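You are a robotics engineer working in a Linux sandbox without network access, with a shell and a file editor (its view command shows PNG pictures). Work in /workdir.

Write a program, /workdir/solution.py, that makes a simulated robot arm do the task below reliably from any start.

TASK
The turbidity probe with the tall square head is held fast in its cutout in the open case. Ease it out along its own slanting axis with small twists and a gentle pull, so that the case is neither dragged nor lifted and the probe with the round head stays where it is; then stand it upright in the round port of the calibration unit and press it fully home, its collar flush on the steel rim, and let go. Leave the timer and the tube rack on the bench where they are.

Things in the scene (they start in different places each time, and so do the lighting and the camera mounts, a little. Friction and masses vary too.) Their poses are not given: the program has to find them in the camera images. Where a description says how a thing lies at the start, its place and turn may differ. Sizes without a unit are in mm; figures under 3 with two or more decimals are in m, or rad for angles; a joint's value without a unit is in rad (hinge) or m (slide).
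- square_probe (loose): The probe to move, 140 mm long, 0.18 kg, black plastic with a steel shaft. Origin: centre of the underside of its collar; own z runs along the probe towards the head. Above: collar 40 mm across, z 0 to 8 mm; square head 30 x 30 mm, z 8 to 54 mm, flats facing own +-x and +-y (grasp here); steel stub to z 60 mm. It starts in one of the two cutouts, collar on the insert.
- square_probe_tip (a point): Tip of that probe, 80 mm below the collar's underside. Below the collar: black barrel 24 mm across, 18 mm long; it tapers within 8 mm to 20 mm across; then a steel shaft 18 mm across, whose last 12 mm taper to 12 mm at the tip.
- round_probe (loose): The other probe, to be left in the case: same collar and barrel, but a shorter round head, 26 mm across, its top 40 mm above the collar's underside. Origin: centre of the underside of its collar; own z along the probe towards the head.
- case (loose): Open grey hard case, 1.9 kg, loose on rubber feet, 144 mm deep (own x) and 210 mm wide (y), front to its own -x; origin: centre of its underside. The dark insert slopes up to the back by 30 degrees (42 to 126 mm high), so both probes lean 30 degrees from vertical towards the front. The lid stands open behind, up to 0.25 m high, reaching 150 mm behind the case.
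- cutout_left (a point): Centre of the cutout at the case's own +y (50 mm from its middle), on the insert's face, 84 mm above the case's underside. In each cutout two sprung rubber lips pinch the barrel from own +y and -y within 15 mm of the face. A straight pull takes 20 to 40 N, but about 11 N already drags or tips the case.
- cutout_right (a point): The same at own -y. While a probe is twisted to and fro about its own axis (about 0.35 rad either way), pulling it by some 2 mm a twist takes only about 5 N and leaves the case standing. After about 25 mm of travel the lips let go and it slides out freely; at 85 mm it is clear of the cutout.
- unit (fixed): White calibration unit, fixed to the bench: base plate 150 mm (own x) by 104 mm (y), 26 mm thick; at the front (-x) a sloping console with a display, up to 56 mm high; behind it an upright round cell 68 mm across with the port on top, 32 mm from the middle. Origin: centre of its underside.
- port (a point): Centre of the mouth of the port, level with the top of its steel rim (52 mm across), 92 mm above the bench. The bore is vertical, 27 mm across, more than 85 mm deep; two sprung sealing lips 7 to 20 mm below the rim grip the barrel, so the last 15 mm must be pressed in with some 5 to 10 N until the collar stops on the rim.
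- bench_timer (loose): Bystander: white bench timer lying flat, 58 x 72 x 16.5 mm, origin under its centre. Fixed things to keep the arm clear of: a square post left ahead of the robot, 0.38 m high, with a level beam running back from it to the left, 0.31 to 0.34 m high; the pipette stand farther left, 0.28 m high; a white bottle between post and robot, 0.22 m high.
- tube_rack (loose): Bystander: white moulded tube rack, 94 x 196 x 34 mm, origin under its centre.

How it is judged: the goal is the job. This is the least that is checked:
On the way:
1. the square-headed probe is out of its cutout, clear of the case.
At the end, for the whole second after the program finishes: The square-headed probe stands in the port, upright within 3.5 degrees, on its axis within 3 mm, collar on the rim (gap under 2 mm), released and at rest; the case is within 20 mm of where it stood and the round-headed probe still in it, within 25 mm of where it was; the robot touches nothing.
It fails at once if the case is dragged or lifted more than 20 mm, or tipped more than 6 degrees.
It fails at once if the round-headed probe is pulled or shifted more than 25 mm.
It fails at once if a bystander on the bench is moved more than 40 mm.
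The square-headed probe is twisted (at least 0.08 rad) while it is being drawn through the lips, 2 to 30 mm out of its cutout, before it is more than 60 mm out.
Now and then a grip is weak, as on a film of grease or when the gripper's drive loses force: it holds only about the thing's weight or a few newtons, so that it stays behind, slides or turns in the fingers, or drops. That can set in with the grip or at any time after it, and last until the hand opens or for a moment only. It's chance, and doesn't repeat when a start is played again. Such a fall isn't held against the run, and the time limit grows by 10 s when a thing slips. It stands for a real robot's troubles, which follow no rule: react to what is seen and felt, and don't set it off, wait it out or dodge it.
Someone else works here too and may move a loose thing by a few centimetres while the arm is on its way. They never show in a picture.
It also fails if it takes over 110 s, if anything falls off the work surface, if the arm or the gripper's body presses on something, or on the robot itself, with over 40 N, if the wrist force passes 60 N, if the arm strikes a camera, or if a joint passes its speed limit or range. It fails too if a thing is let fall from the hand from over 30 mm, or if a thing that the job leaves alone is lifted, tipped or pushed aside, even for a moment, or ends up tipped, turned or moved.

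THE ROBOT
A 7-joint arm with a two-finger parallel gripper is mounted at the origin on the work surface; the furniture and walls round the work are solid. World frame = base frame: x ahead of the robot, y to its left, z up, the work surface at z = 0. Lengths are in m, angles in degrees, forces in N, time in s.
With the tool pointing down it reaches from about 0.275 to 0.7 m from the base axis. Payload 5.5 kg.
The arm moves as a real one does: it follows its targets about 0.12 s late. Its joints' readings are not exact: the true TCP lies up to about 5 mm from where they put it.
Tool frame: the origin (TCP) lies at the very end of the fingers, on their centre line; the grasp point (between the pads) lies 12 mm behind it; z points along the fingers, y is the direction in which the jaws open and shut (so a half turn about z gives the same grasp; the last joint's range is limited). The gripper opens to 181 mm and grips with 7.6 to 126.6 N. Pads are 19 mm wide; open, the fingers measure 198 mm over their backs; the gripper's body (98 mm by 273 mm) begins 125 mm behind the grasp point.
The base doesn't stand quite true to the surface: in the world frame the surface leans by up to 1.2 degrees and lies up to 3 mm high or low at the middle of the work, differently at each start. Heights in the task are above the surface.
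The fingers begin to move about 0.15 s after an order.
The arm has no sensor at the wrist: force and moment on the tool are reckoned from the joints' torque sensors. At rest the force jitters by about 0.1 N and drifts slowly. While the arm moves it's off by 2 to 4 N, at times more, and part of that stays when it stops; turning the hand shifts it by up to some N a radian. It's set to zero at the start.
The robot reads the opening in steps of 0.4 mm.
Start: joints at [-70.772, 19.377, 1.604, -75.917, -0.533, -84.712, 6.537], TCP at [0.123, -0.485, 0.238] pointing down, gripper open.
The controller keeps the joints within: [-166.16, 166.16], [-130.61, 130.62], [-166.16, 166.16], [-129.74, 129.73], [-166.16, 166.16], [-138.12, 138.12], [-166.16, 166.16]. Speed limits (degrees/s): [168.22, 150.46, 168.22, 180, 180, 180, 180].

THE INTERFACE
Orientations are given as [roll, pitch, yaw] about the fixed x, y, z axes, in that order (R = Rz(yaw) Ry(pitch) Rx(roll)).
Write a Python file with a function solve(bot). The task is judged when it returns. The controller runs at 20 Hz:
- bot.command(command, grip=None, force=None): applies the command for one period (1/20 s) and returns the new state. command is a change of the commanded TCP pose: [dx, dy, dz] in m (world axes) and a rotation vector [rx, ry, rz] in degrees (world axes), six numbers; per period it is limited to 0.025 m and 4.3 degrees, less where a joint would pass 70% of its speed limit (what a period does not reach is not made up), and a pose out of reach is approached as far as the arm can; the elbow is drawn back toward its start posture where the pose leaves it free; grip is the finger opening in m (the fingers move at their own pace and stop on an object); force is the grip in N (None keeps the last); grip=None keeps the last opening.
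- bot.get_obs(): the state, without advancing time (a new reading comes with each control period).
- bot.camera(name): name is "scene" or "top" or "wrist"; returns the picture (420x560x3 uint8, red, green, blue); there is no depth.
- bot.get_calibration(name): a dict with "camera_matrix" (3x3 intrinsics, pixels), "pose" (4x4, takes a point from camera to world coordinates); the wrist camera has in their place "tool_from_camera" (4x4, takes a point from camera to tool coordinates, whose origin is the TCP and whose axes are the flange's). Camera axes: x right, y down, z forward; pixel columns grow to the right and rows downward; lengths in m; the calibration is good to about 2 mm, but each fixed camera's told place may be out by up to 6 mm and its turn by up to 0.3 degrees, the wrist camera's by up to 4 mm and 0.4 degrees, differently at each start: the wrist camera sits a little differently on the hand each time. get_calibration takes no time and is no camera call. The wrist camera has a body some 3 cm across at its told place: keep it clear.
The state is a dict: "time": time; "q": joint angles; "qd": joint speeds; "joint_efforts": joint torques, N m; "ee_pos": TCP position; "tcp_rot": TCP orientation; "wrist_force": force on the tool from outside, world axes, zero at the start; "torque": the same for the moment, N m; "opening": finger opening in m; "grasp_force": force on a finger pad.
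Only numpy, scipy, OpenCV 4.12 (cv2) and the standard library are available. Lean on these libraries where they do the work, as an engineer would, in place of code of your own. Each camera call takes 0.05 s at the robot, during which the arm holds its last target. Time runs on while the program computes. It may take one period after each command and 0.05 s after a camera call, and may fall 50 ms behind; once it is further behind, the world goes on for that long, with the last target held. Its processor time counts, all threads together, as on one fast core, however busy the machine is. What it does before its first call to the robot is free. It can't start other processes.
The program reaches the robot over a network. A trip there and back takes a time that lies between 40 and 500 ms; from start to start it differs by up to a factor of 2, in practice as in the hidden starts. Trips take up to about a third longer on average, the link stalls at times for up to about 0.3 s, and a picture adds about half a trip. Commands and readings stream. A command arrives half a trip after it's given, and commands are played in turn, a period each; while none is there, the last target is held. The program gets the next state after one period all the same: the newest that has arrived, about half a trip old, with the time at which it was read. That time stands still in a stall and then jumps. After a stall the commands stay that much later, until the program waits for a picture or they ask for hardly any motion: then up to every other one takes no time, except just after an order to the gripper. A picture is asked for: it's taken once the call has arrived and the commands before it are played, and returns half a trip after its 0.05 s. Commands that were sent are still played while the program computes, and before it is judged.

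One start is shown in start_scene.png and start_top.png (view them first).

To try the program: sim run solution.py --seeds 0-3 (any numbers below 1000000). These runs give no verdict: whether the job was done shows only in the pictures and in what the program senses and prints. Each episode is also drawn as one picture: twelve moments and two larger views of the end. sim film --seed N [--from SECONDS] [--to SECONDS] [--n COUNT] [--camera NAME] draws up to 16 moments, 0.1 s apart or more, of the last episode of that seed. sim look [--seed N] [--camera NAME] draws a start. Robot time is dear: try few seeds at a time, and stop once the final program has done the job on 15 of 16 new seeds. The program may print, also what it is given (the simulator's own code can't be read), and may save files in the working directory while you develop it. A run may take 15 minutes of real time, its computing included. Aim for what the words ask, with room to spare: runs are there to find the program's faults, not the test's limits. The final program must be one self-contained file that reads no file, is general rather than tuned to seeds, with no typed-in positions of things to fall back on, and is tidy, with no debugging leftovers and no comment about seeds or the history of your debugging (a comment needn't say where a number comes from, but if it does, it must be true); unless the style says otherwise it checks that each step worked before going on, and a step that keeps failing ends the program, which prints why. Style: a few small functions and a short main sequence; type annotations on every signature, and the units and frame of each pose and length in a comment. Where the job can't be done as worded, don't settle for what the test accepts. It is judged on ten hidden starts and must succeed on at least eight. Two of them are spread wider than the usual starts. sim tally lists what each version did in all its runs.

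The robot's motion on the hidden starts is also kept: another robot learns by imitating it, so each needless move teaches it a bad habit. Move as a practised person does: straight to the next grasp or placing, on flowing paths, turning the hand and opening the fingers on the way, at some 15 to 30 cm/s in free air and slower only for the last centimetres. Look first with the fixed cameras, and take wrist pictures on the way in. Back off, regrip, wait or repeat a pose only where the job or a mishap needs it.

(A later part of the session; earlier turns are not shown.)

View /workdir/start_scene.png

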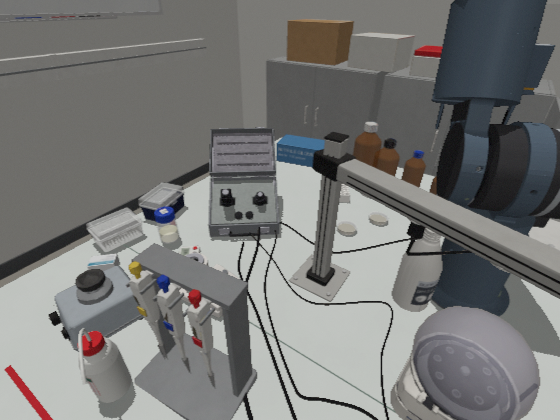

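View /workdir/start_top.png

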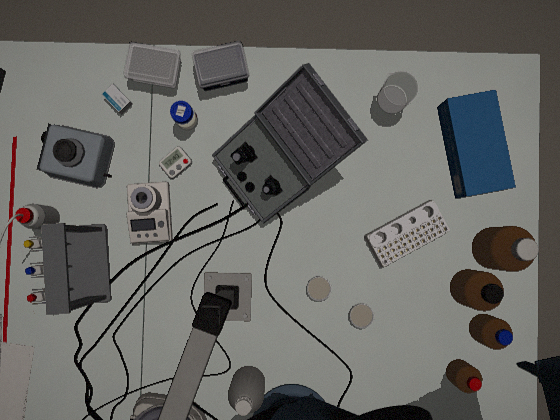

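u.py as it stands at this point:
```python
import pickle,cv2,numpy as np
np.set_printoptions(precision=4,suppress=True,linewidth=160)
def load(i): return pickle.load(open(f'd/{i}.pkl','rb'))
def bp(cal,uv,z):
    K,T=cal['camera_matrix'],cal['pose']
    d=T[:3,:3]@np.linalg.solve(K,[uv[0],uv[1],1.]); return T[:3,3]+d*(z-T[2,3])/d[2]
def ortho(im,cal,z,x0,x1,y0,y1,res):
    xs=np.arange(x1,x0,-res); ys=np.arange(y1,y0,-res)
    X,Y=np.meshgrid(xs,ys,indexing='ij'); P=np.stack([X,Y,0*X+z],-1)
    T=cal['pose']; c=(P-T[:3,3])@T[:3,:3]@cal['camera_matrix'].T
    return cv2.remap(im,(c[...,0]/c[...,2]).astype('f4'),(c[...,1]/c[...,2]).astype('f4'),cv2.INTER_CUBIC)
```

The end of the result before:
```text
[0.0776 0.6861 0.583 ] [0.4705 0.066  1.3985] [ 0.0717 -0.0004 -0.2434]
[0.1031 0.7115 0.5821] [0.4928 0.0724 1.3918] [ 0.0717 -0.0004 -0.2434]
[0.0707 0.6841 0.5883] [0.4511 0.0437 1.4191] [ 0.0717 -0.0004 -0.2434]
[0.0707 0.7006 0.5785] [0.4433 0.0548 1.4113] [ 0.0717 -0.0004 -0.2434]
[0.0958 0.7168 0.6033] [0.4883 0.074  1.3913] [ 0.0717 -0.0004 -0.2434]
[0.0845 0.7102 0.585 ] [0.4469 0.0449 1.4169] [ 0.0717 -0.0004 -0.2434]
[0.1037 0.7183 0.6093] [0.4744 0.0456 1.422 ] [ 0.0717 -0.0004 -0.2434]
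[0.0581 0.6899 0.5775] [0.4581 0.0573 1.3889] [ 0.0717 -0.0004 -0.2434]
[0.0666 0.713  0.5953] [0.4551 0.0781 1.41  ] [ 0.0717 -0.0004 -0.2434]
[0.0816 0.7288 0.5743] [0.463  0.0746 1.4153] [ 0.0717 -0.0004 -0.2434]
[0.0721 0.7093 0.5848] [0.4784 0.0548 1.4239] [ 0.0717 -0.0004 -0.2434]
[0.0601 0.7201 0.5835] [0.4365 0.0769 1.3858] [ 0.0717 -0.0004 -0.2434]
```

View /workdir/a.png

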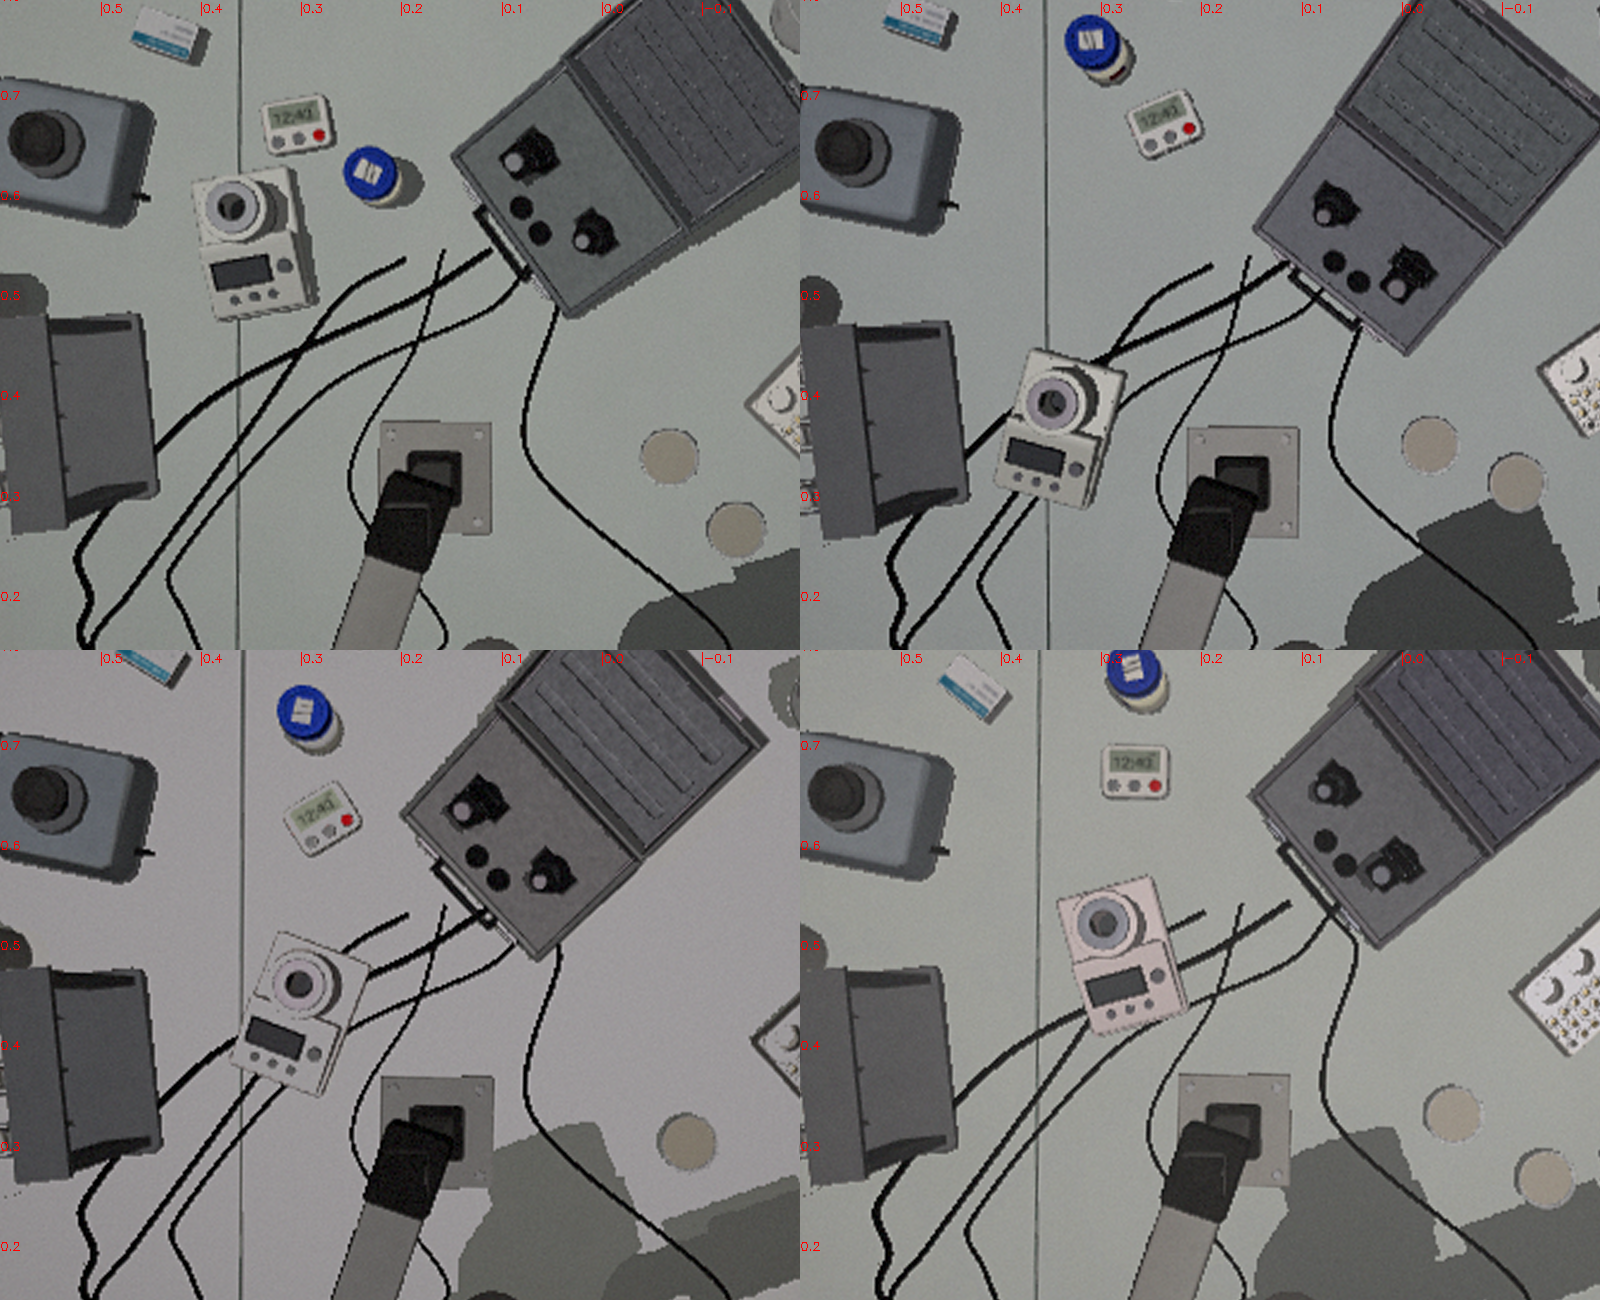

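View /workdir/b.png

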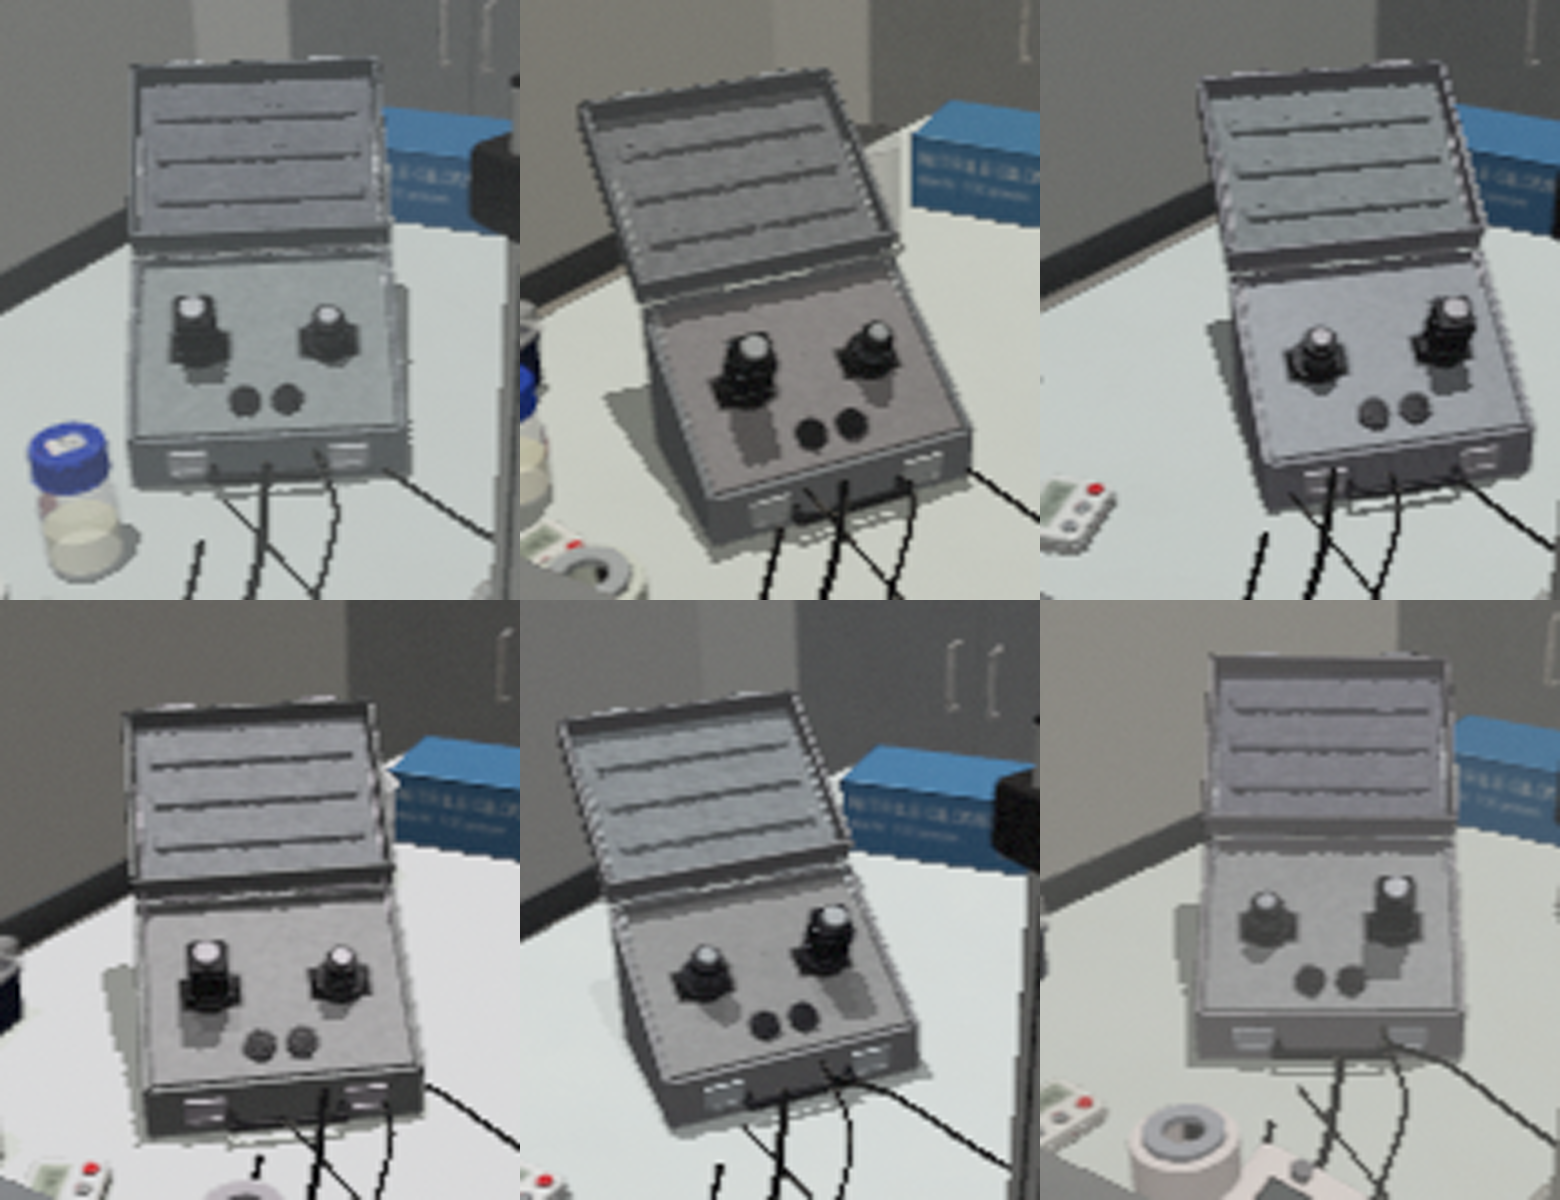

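```bash
cd /workdir; cat > v0.py <<'E'
import numpy as np, cv2
from scipy.spatial.transform import Rotation as Rot
def frame(p=(0,0,0),rv=(0,0,0)):
    T=np.eye(4); T[:3,:3]=Rot.from_rotvec(rv).as_matrix(); T[:3,3]=p; return T
def move(T,P): return P@T[:3,:3].T+T[:3,3]
def circle(d,z,x=0,y=0,n=24):
    a=np.linspace(0,2*np.pi,n,endpoint=False); return np.c_[x+d/2*np.cos(a),y+d/2*np.sin(a),np.full(n,z)]
def rect(dx,dy,z,x=0,y=0): return np.array([[x+i*dx/2,y+j*dy/2,z] for i,j in [(1,1),(-1,1),(-1,-1),(1,-1)]])
INSERT=frame((0,0,.084),(0,-np.pi/6,0))
def case_model(side):
    parts=[(rect(.14,.19,0),110)]
    parts+=[(circle(.023,0,-.05,s*.016),20) for s in (1,-1)]
    for s in (1,-1):
        y=s*.05
        parts+=[(np.r_[circle(.04,0,0,y),circle(.04,.008,0,y)],20),(rect(.02,.05,0,0,y),20)]
        if s==side: parts+=[(np.r_[rect(.03,.03,.008,0,y),rect(.03,.03,.054,0,y)],20),(circle(.018,.06,0,y),130)]
        else: parts+=[(np.r_[circle(.026,.008,0,y),circle(.026,.034,0,y)],20),(circle(.015,.04,0,y),130)]
    return [(move(INSERT,p),g) for p,g in parts]
UNIT=[(rect(.14,.096,.04,-.032),180),(circle(.068,.088),190),(circle(.052,.092),140),(circle(.027,.092),50),(rect(.028,.058,.05,-.06,.008),45)]
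class View:
    def __init__(s,img,K,T): s.img=img; s.g=cv2.cvtColor(img,cv2.COLOR_RGB2GRAY).astype('f4'); s.K=K; s.T=T
    def proj(s,P):
        c=(P-s.T[:3,3])@s.T[:3,:3]@s.K.T; return c[...,:2]/c[...,2:]
    def hit(s,uv,z):
        d=s.T[:3,:3]@np.linalg.solve(s.K,[uv[0],uv[1],1.]); return s.T[:3,3]+d*(z-s.T[2,3])/d[2]
def match(v,parts,T,z,reach,sc=1.):
    px=[v.proj(move(T,p))*sc for p,_ in parts]
    lo=np.floor(np.vstack(px).min(0)); hi=np.ceil(np.vstack(px).max(0)); w,h=(hi-lo+1).astype(int)
    t=np.zeros((h*4,w*4),'u1')
    for p,(_,g) in zip(px,parts): cv2.fillConvexPoly(t,cv2.convexHull(np.round((p-lo)*4+1.5).astype('i4')),g)
    m=cv2.resize((t>0).astype('f4'),(w,h),interpolation=cv2.INTER_AREA)>.99
    t=cv2.resize(t,(w,h),interpolation=cv2.INTER_AREA).astype('f4')
    x0,y0=lo-reach
    M=np.array([[1/sc,0,x0/sc],[0,1/sc,y0/sc]])
    g=cv2.warpAffine(cv2.GaussianBlur(v.g,(0,0),.5/sc),M,(w+2*reach,h+2*reach),flags=cv2.INTER_LINEAR|cv2.WARP_INVERSE_MAP,borderMode=cv2.BORDER_REPLICATE)
    r=np.nan_to_num(cv2.matchTemplate(g,t,cv2.TM_CCOEFF_NORMED,mask=m.astype('f4')),posinf=0,neginf=0)
    _,s,_,l=cv2.minMaxLoc(r)
    a=np.r_[T[:2,3],z]; b=v.hit(v.proj(a)+(np.array(l)-reach)/sc,z)
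    return s,frame(b-a)@T
def find(v,models,z):
    c=v.hit((280,210),0)
    R=[(*match(v,m,frame(c,(0,0,a)),z,90,.5),k) for k,m in enumerate(models) for a in np.radians(np.arange(-90,91,12))]
    s,T,k=max(R,key=lambda r:r[0])
    R=[(*match(v,m,T@frame(rv=(0,0,a)),z,8),k) for k,m in enumerate(models) for a in np.radians(np.arange(-10,11,2))]
    return max(R,key=lambda r:r[0]),[max(r[0] for r in R if r[2]==k) for k in range(len(models))]
def draw(v,parts,T,im,f):
    for p,_ in parts: cv2.polylines(im,[cv2.convexHull(np.round((v.proj(move(T,p))+.5)*f-.5).astype('i4'))],True,(255,0,0))
E
python3 - <<'E'
from u import *; from v0 import *; import time
cv2.setNumThreads(1)
ims=[]
for i in range(12):
    D=load(i); v=View(D['top'],D['top_cal']['camera_matrix'],D['top_cal']['pose'])
    t=time.time()
    (s,T,k),ss=find(v,[case_model(1),case_model(-1)],.09); (s2,U,_),_=find(v,[UNIT],.08)
    print(i,np.array(ss),k,T[:2,3],round(np.degrees(np.arctan2(T[1,0],T[0,0]))),'|%.2f'%s2,U[:2,3],round(np.degrees(np.arctan2(U[1,0],U[0,0]))),time.time()-t)
    im=cv2.resize(v.img,None,fx=3,fy=3,interpolation=cv2.INTER_CUBIC); draw(v,case_model(1-2*k),T,im,3); draw(v,UNIT,U,im,3)
    ims.append(im[390:960,360:1050])
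cv2.imwrite('a.png',np.vstack([np.hstack(ims[:3]),np.hstack(ims[3:6])])[...,::-1])
E
```

View /workdir/a.png

```text
0 [0.9261 0.8155] 0 [0.6077 0.0327] -56 |0.72 [0.5908 0.3675] 8 0.4084329605102539
1 [0.8697 0.7654] 0 [0.5939 0.102 ] -30 |0.75 [0.5523 0.364 ] -4 0.38250064849853516
2 [0.9279 0.807 ] 0 [0.5821 0.037 ] -52 |0.64 [0.6027 0.3753] -20 0.3897252082824707
3 [0.8223 0.9453] 1 [0.5647 0.0254] -40 |0.72 [0.397  0.3493] -16 0.3948342800140381
4 [0.9335 0.8224] 0 [0.6212 0.057 ] -54 |0.77 [0.591  0.2817] -16 0.38162851333618164
5 [0.9333 0.8055] 0 [0.615  0.0812] -48 |0.77 [0.4634 0.3029] -22 0.3830134868621826
6 [0.7971 0.916 ] 1 [0.5998 0.0397] -44 |0.72 [0.5375 0.3471] -8 0.38127660751342773
7 [0.8182 0.9273] 1 [0.6061 0.0893] -48 |0.82 [0.5319 0.2902] 14 0.38971400260925293
8 [0.8169 0.9412] 1 [0.5835 0.0966] -34 |0.69 [0.5294 0.3816] -4 0.38394784927368164
9 [0.7842 0.888 ] 1 [0.6289 0.0394] -34 |0.74 [0.5299 0.3695] 20 0.3892953395843506
10 [0.7961 0.9127] 1 [0.6277 0.0304] -50 |0.82 [0.5249 0.2962] 14 0.3922247886657715
11 [0.8863 0.7764] 0 [0.5603 0.0551] -54 |0.66 [0.5291 0.3339] -16 0.3812143802642822
```

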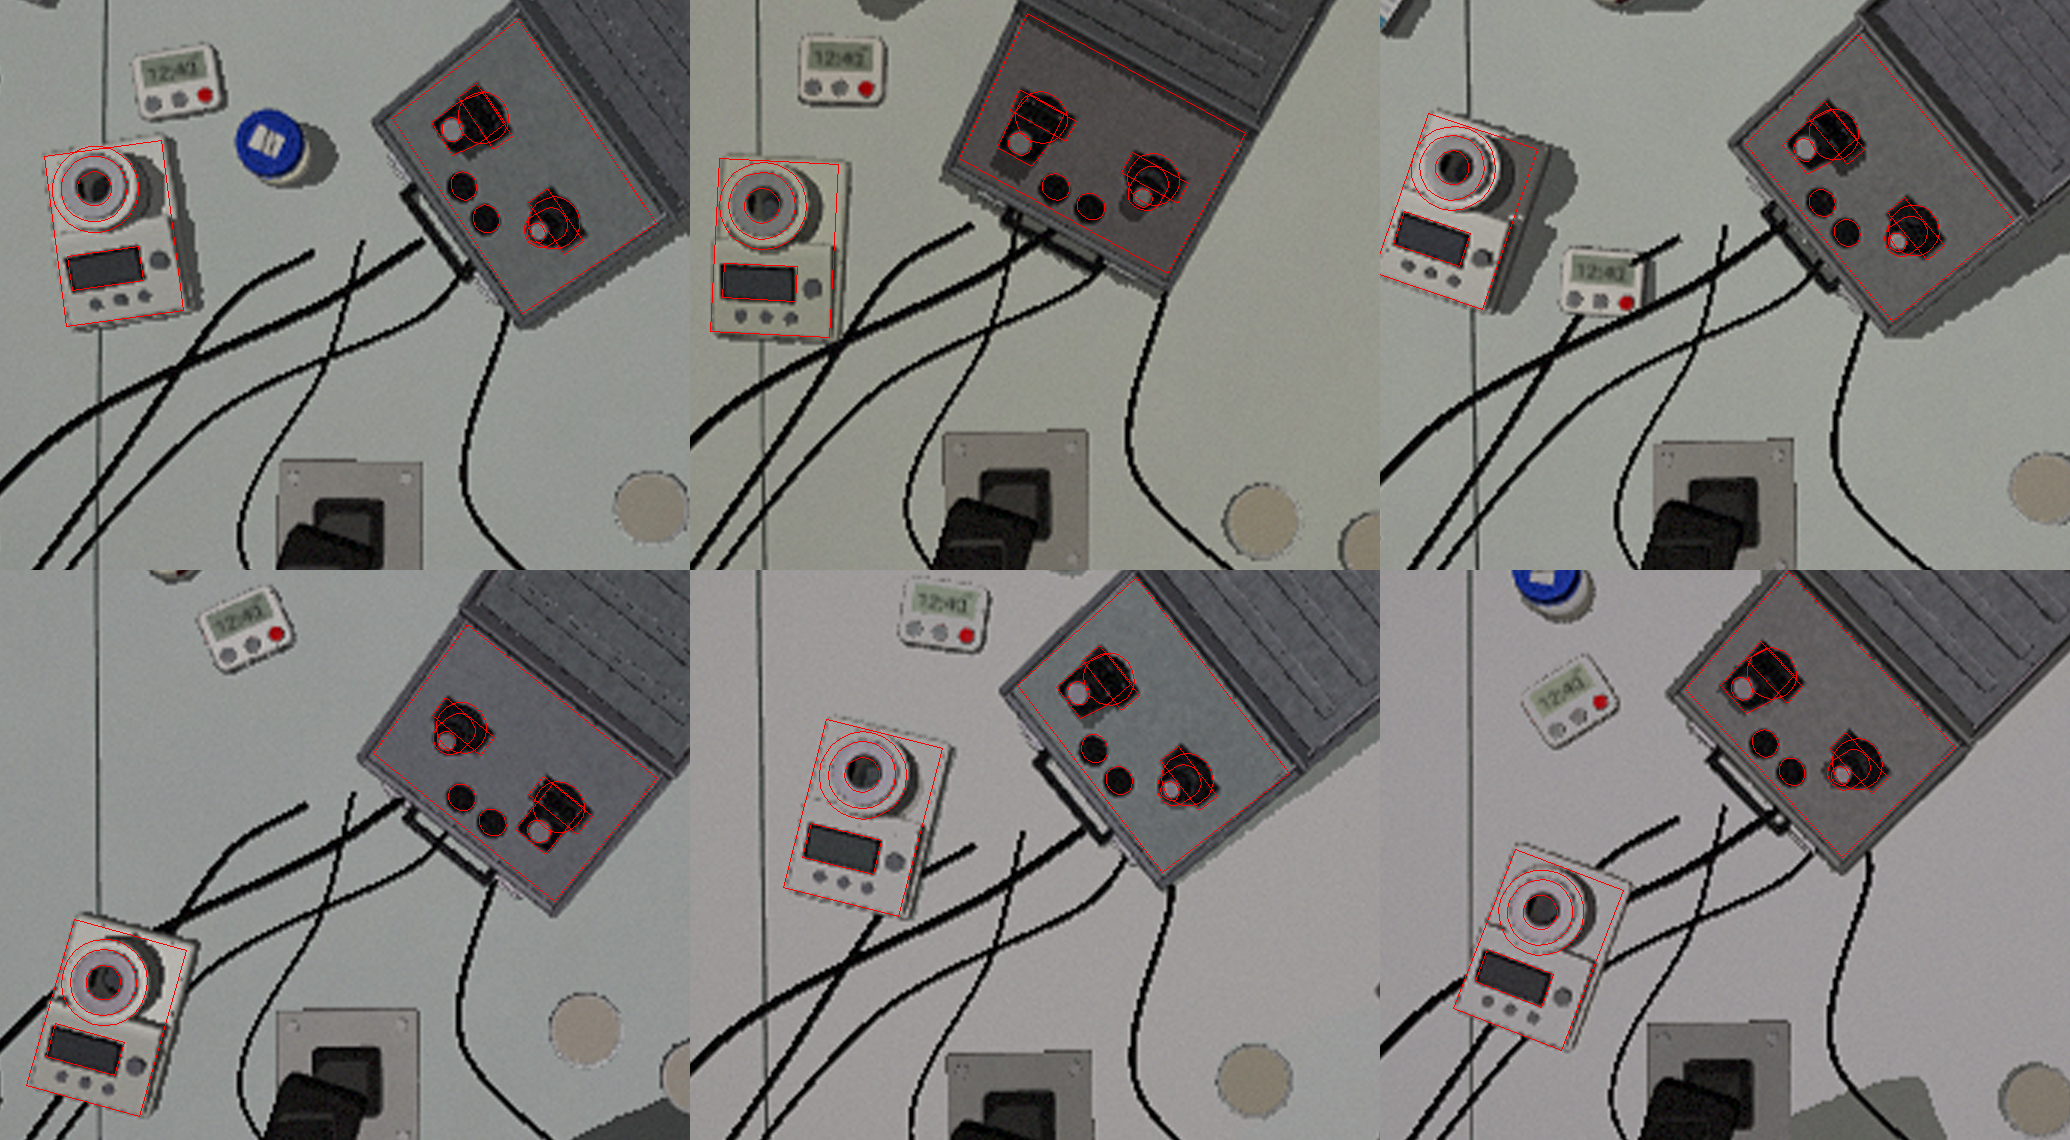

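```bash
cd /workdir; cat v0.py > e1.py; cat >> e1.py <<'E'
import pickle,glob
def pose(o):
    T=frame(o['ee_pos']); T[:3,:3]=Rot.from_euler('xyz',o['tcp_rot'],degrees=True).as_matrix(); return T
def solve(bot):
    L=[];P=[]
    def shot(n):
        im=bot.camera(n); o=bot.get_obs(); P.append((n,im,bot.get_calibration(n),o)); return im
    im=shot('top'); c=bot.get_calibration('top'); v=View(im,c['camera_matrix'],c['pose'])
    shot('wrist')
    (s,T,k),ss=find(v,[case_model(1),case_model(-1)],.09); (s2,U,_),_=find(v,[UNIT],.08)
    cur=[pose(bot.get_obs())]
    def go(G,t,grip=None,lift=0):
        A=cur[0]; rv=Rot.from_matrix(G[:3,:3]@A[:3,:3].T).as_rotvec(); n=int(t*20)
        for i in range(1,n+1):
            u=i/n; s=u*u*(3-2*u); B=frame(A[:3,3]+s*(G[:3,3]-A[:3,3])+[0,0,lift*4*s*(1-s)],rv*s); B[:3,:3]=B[:3,:3]@A[:3,:3]
            o=bot.command(np.r_[B[:3,3]-cur[0][:3,3],Rot.from_matrix(B[:3,:3]@cur[0][:3,:3].T).as_rotvec(degrees=True)],grip=grip); cur[0]=B; L.append((B,o))
    def hold(n):
        for i in range(n): L.append((cur[0],bot.command(np.zeros(6))))
    F=frame(rv=(np.pi,0,0)); pr=T@INSERT@frame((0,.05*(1-2*k),0))
    go(pr@frame((0,0,.14))@F,3.5,.06,.06); shot('wrist'); hold(6); shot('wrist')
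    go(pr@frame((0,0,.08))@F,.8); hold(6); shot('wrist'); shot('scene')
    go(pr@frame((0,0,.14))@F,.8)
    G=frame((*U[:2,3],.23),(0,0,-1.45))@F
    go(G,2.5,lift=.04); hold(6); shot('wrist')
    go(frame((0,0,-.1))@G,1,.03); hold(10); shot('wrist'); shot('scene'); shot('top')
    pickle.dump((T,k,U,L,P),open('d/e%d.pkl'%len(glob.glob('d/e*.pkl')),'wb'))
E
sim run e1.py --seeds 3 --film; sim run e1.py --seeds 2;  ls pics
python3 - <<'E'
from u import *
ims=[]
for e in (0,1):
    T,k,U,L,P=load('e%d'%e); ims+=[P[i][1] for i in (3,4,5,6,7,8)]
    for p in P: print(p[0],p[3]['time'],p[3]['ee_pos'],p[3]['q'],p[3]['wrist_force'],p[3]['opening'])
cv2.imwrite('a.png',np.vstack([np.hstack(ims[i:i+3]) for i in (0,3,6,9)])[...,::-1])
E
```

View /workdir/a.png

```text
seed 3: ran (14.71 s, 0.44 s of it while the program computed)
  peaks (forces smoothed over 0.04 s; joint_speed as a share of its limit): {'wrist_N': 1.47, 'joint_speed': 0.25}
seed 3 drawn, picture: /workdir/pics/film_15_3.png
1 run
seed 2: ran (14.85 s, 0.43 s of it while the program computed)
  peaks (forces smoothed over 0.04 s; joint_speed as a share of its limit): {'wrist_N': 2.07, 'joint_speed': 0.5}
seed 2 drawn, picture: /workdir/pics/film_16_2.png
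1 run
film_15_3.png
film_16_2.png
top 0.2 [ 0.1231 -0.4843  0.238 ] [-70.7712  19.4058   1.6093 -75.949   -0.5274 -84.7113   6.5373] [-0.0455 -0.0433  0.0802] 0.180695
wrist 0.4917 [ 0.1231 -0.4843  0.238 ] [-70.7714  19.4051   1.6103 -75.9485  -0.5257 -84.7129   6.5386] [-0.0371 -0.0118  0.0766] 0.180695
wrist 4.7167 [0.4755 0.0305 0.2044] [   0.406    -5.3845   38.1767 -126.443   -31.9509  -55.9533   96.4078] [-2.6835 -0.0628 -2.1112] 0.059995
wrist 5.3333 [0.4785 0.0312 0.205 ] [   4.6607   -3.8672   33.7245 -125.114   -33.2237  -56.4935   96.835 ] [-1.4086  0.8054 -2.7655] 0.059995
wrist 6.7333 [0.5    0.0109 0.1528] [  16.2808    5.0506   17.1288 -126.2944  -42.4344  -48.1805  102.1736] [-0.8093  0.726   0.0378] 0.059995
scene 7.0083 [0.5015 0.012  0.1535] [  16.4164    5.1316   16.9921 -126.0777  -42.4343  -48.1662  102.0543] [-1.8495  0.115  -0.7295] 0.059995
wrist 10.9583 [0.3971 0.3488 0.2307] [ 40.5606  21.417    9.8641 -73.808   -3.6548 -85.1019 133.2892] [-0.6557 -0.6334 -1.8548] 0.059995
wrist 12.775 [0.396  0.3477 0.1295] [ 43.8873  25.5579   4.7449 -84.6766  -2.2291 -70.0539 132.0256] [-0.2202 -1.0417 -2.2822] 0.030175
scene 13.0417 [0.3959 0.3477 0.1294] [ 43.9032  25.5698   4.7254 -84.6784  -2.2151 -70.0552 132.0119] [-0.4005 -0.7714 -2.1529] 0.030175
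top 13.325 [0.3967 0.3486 0.1301] [ 43.9032  25.57     4.7248 -84.5521  -2.2145 -70.0557 132.0122] [-0.5765 -0.7172 -2.5713] 0.030175
top 0.2 [ 0.1231 -0.4843  0.2381] [-70.7723  19.4044   1.61   -75.9481  -0.5273 -84.7112   6.5373] [-0.0206 -0.0674  0.0177] 0.180695
wrist 0.475 [ 0.1231 -0.4843  0.2381] [-70.7703  19.405    1.608  -75.9476  -0.5273 -84.7108   6.5377] [0.0597 0.0092 0.0905] 0.180695
wrist 4.7417 [0.5769 0.1226 0.2059] [ 14.6585  20.151   33.4563 -96.387  -41.9733 -76.4855 112.8945] [1.3191 0.795  1.3585] 0.059995
wrist 5.35 [0.5788 0.1202 0.2065] [ 17.7559  20.8697  29.2941 -95.0231 -41.4725 -76.0433 111.7793] [0.2033 0.36   1.5436] 0.059995
wrist 6.7833 [0.5965 0.0978 0.1537] [ 24.6564  25.8182  15.6051 -96.1176 -41.094  -66.0432 110.4395] [ 0.701  -0.258  -0.3657] 0.059995
scene 7.0917 [0.5967 0.0987 0.1537] [ 24.6845  25.8439  15.5751 -95.9952 -40.9776 -66.0254 110.3816] [ 0.2558 -0.0262  0.0111] 0.059995
wrist 11.025 [0.6023 0.3749 0.2307] [  22.5888   50.4721   58.8587  -23.4964  -46.825  -115.1955  127.7961] [ 0.6036 -2.5479 -0.6676] 0.059995
wrist 12.8583 [0.6026 0.3745 0.1302] [ 23.5857  48.0024  33.2916 -44.8609 -24.1959 -92.1639 129.4728] [-0.4229 -2.3396  0.2791] 0.030175
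scene 13.1667 [0.6026 0.3749 0.1303] [ 23.634   48.0245  33.1988 -44.7744 -24.0977 -92.1612 129.4086] [-0.4198 -2.1903  0.3114] 0.030175
top 13.475 [0.6027 0.3749 0.1304] [ 23.6325  48.0257  33.1995 -44.7599 -24.0963 -92.1613 129.406 ] [-0.5365 -2.2389  0.1805] 0.030175
```

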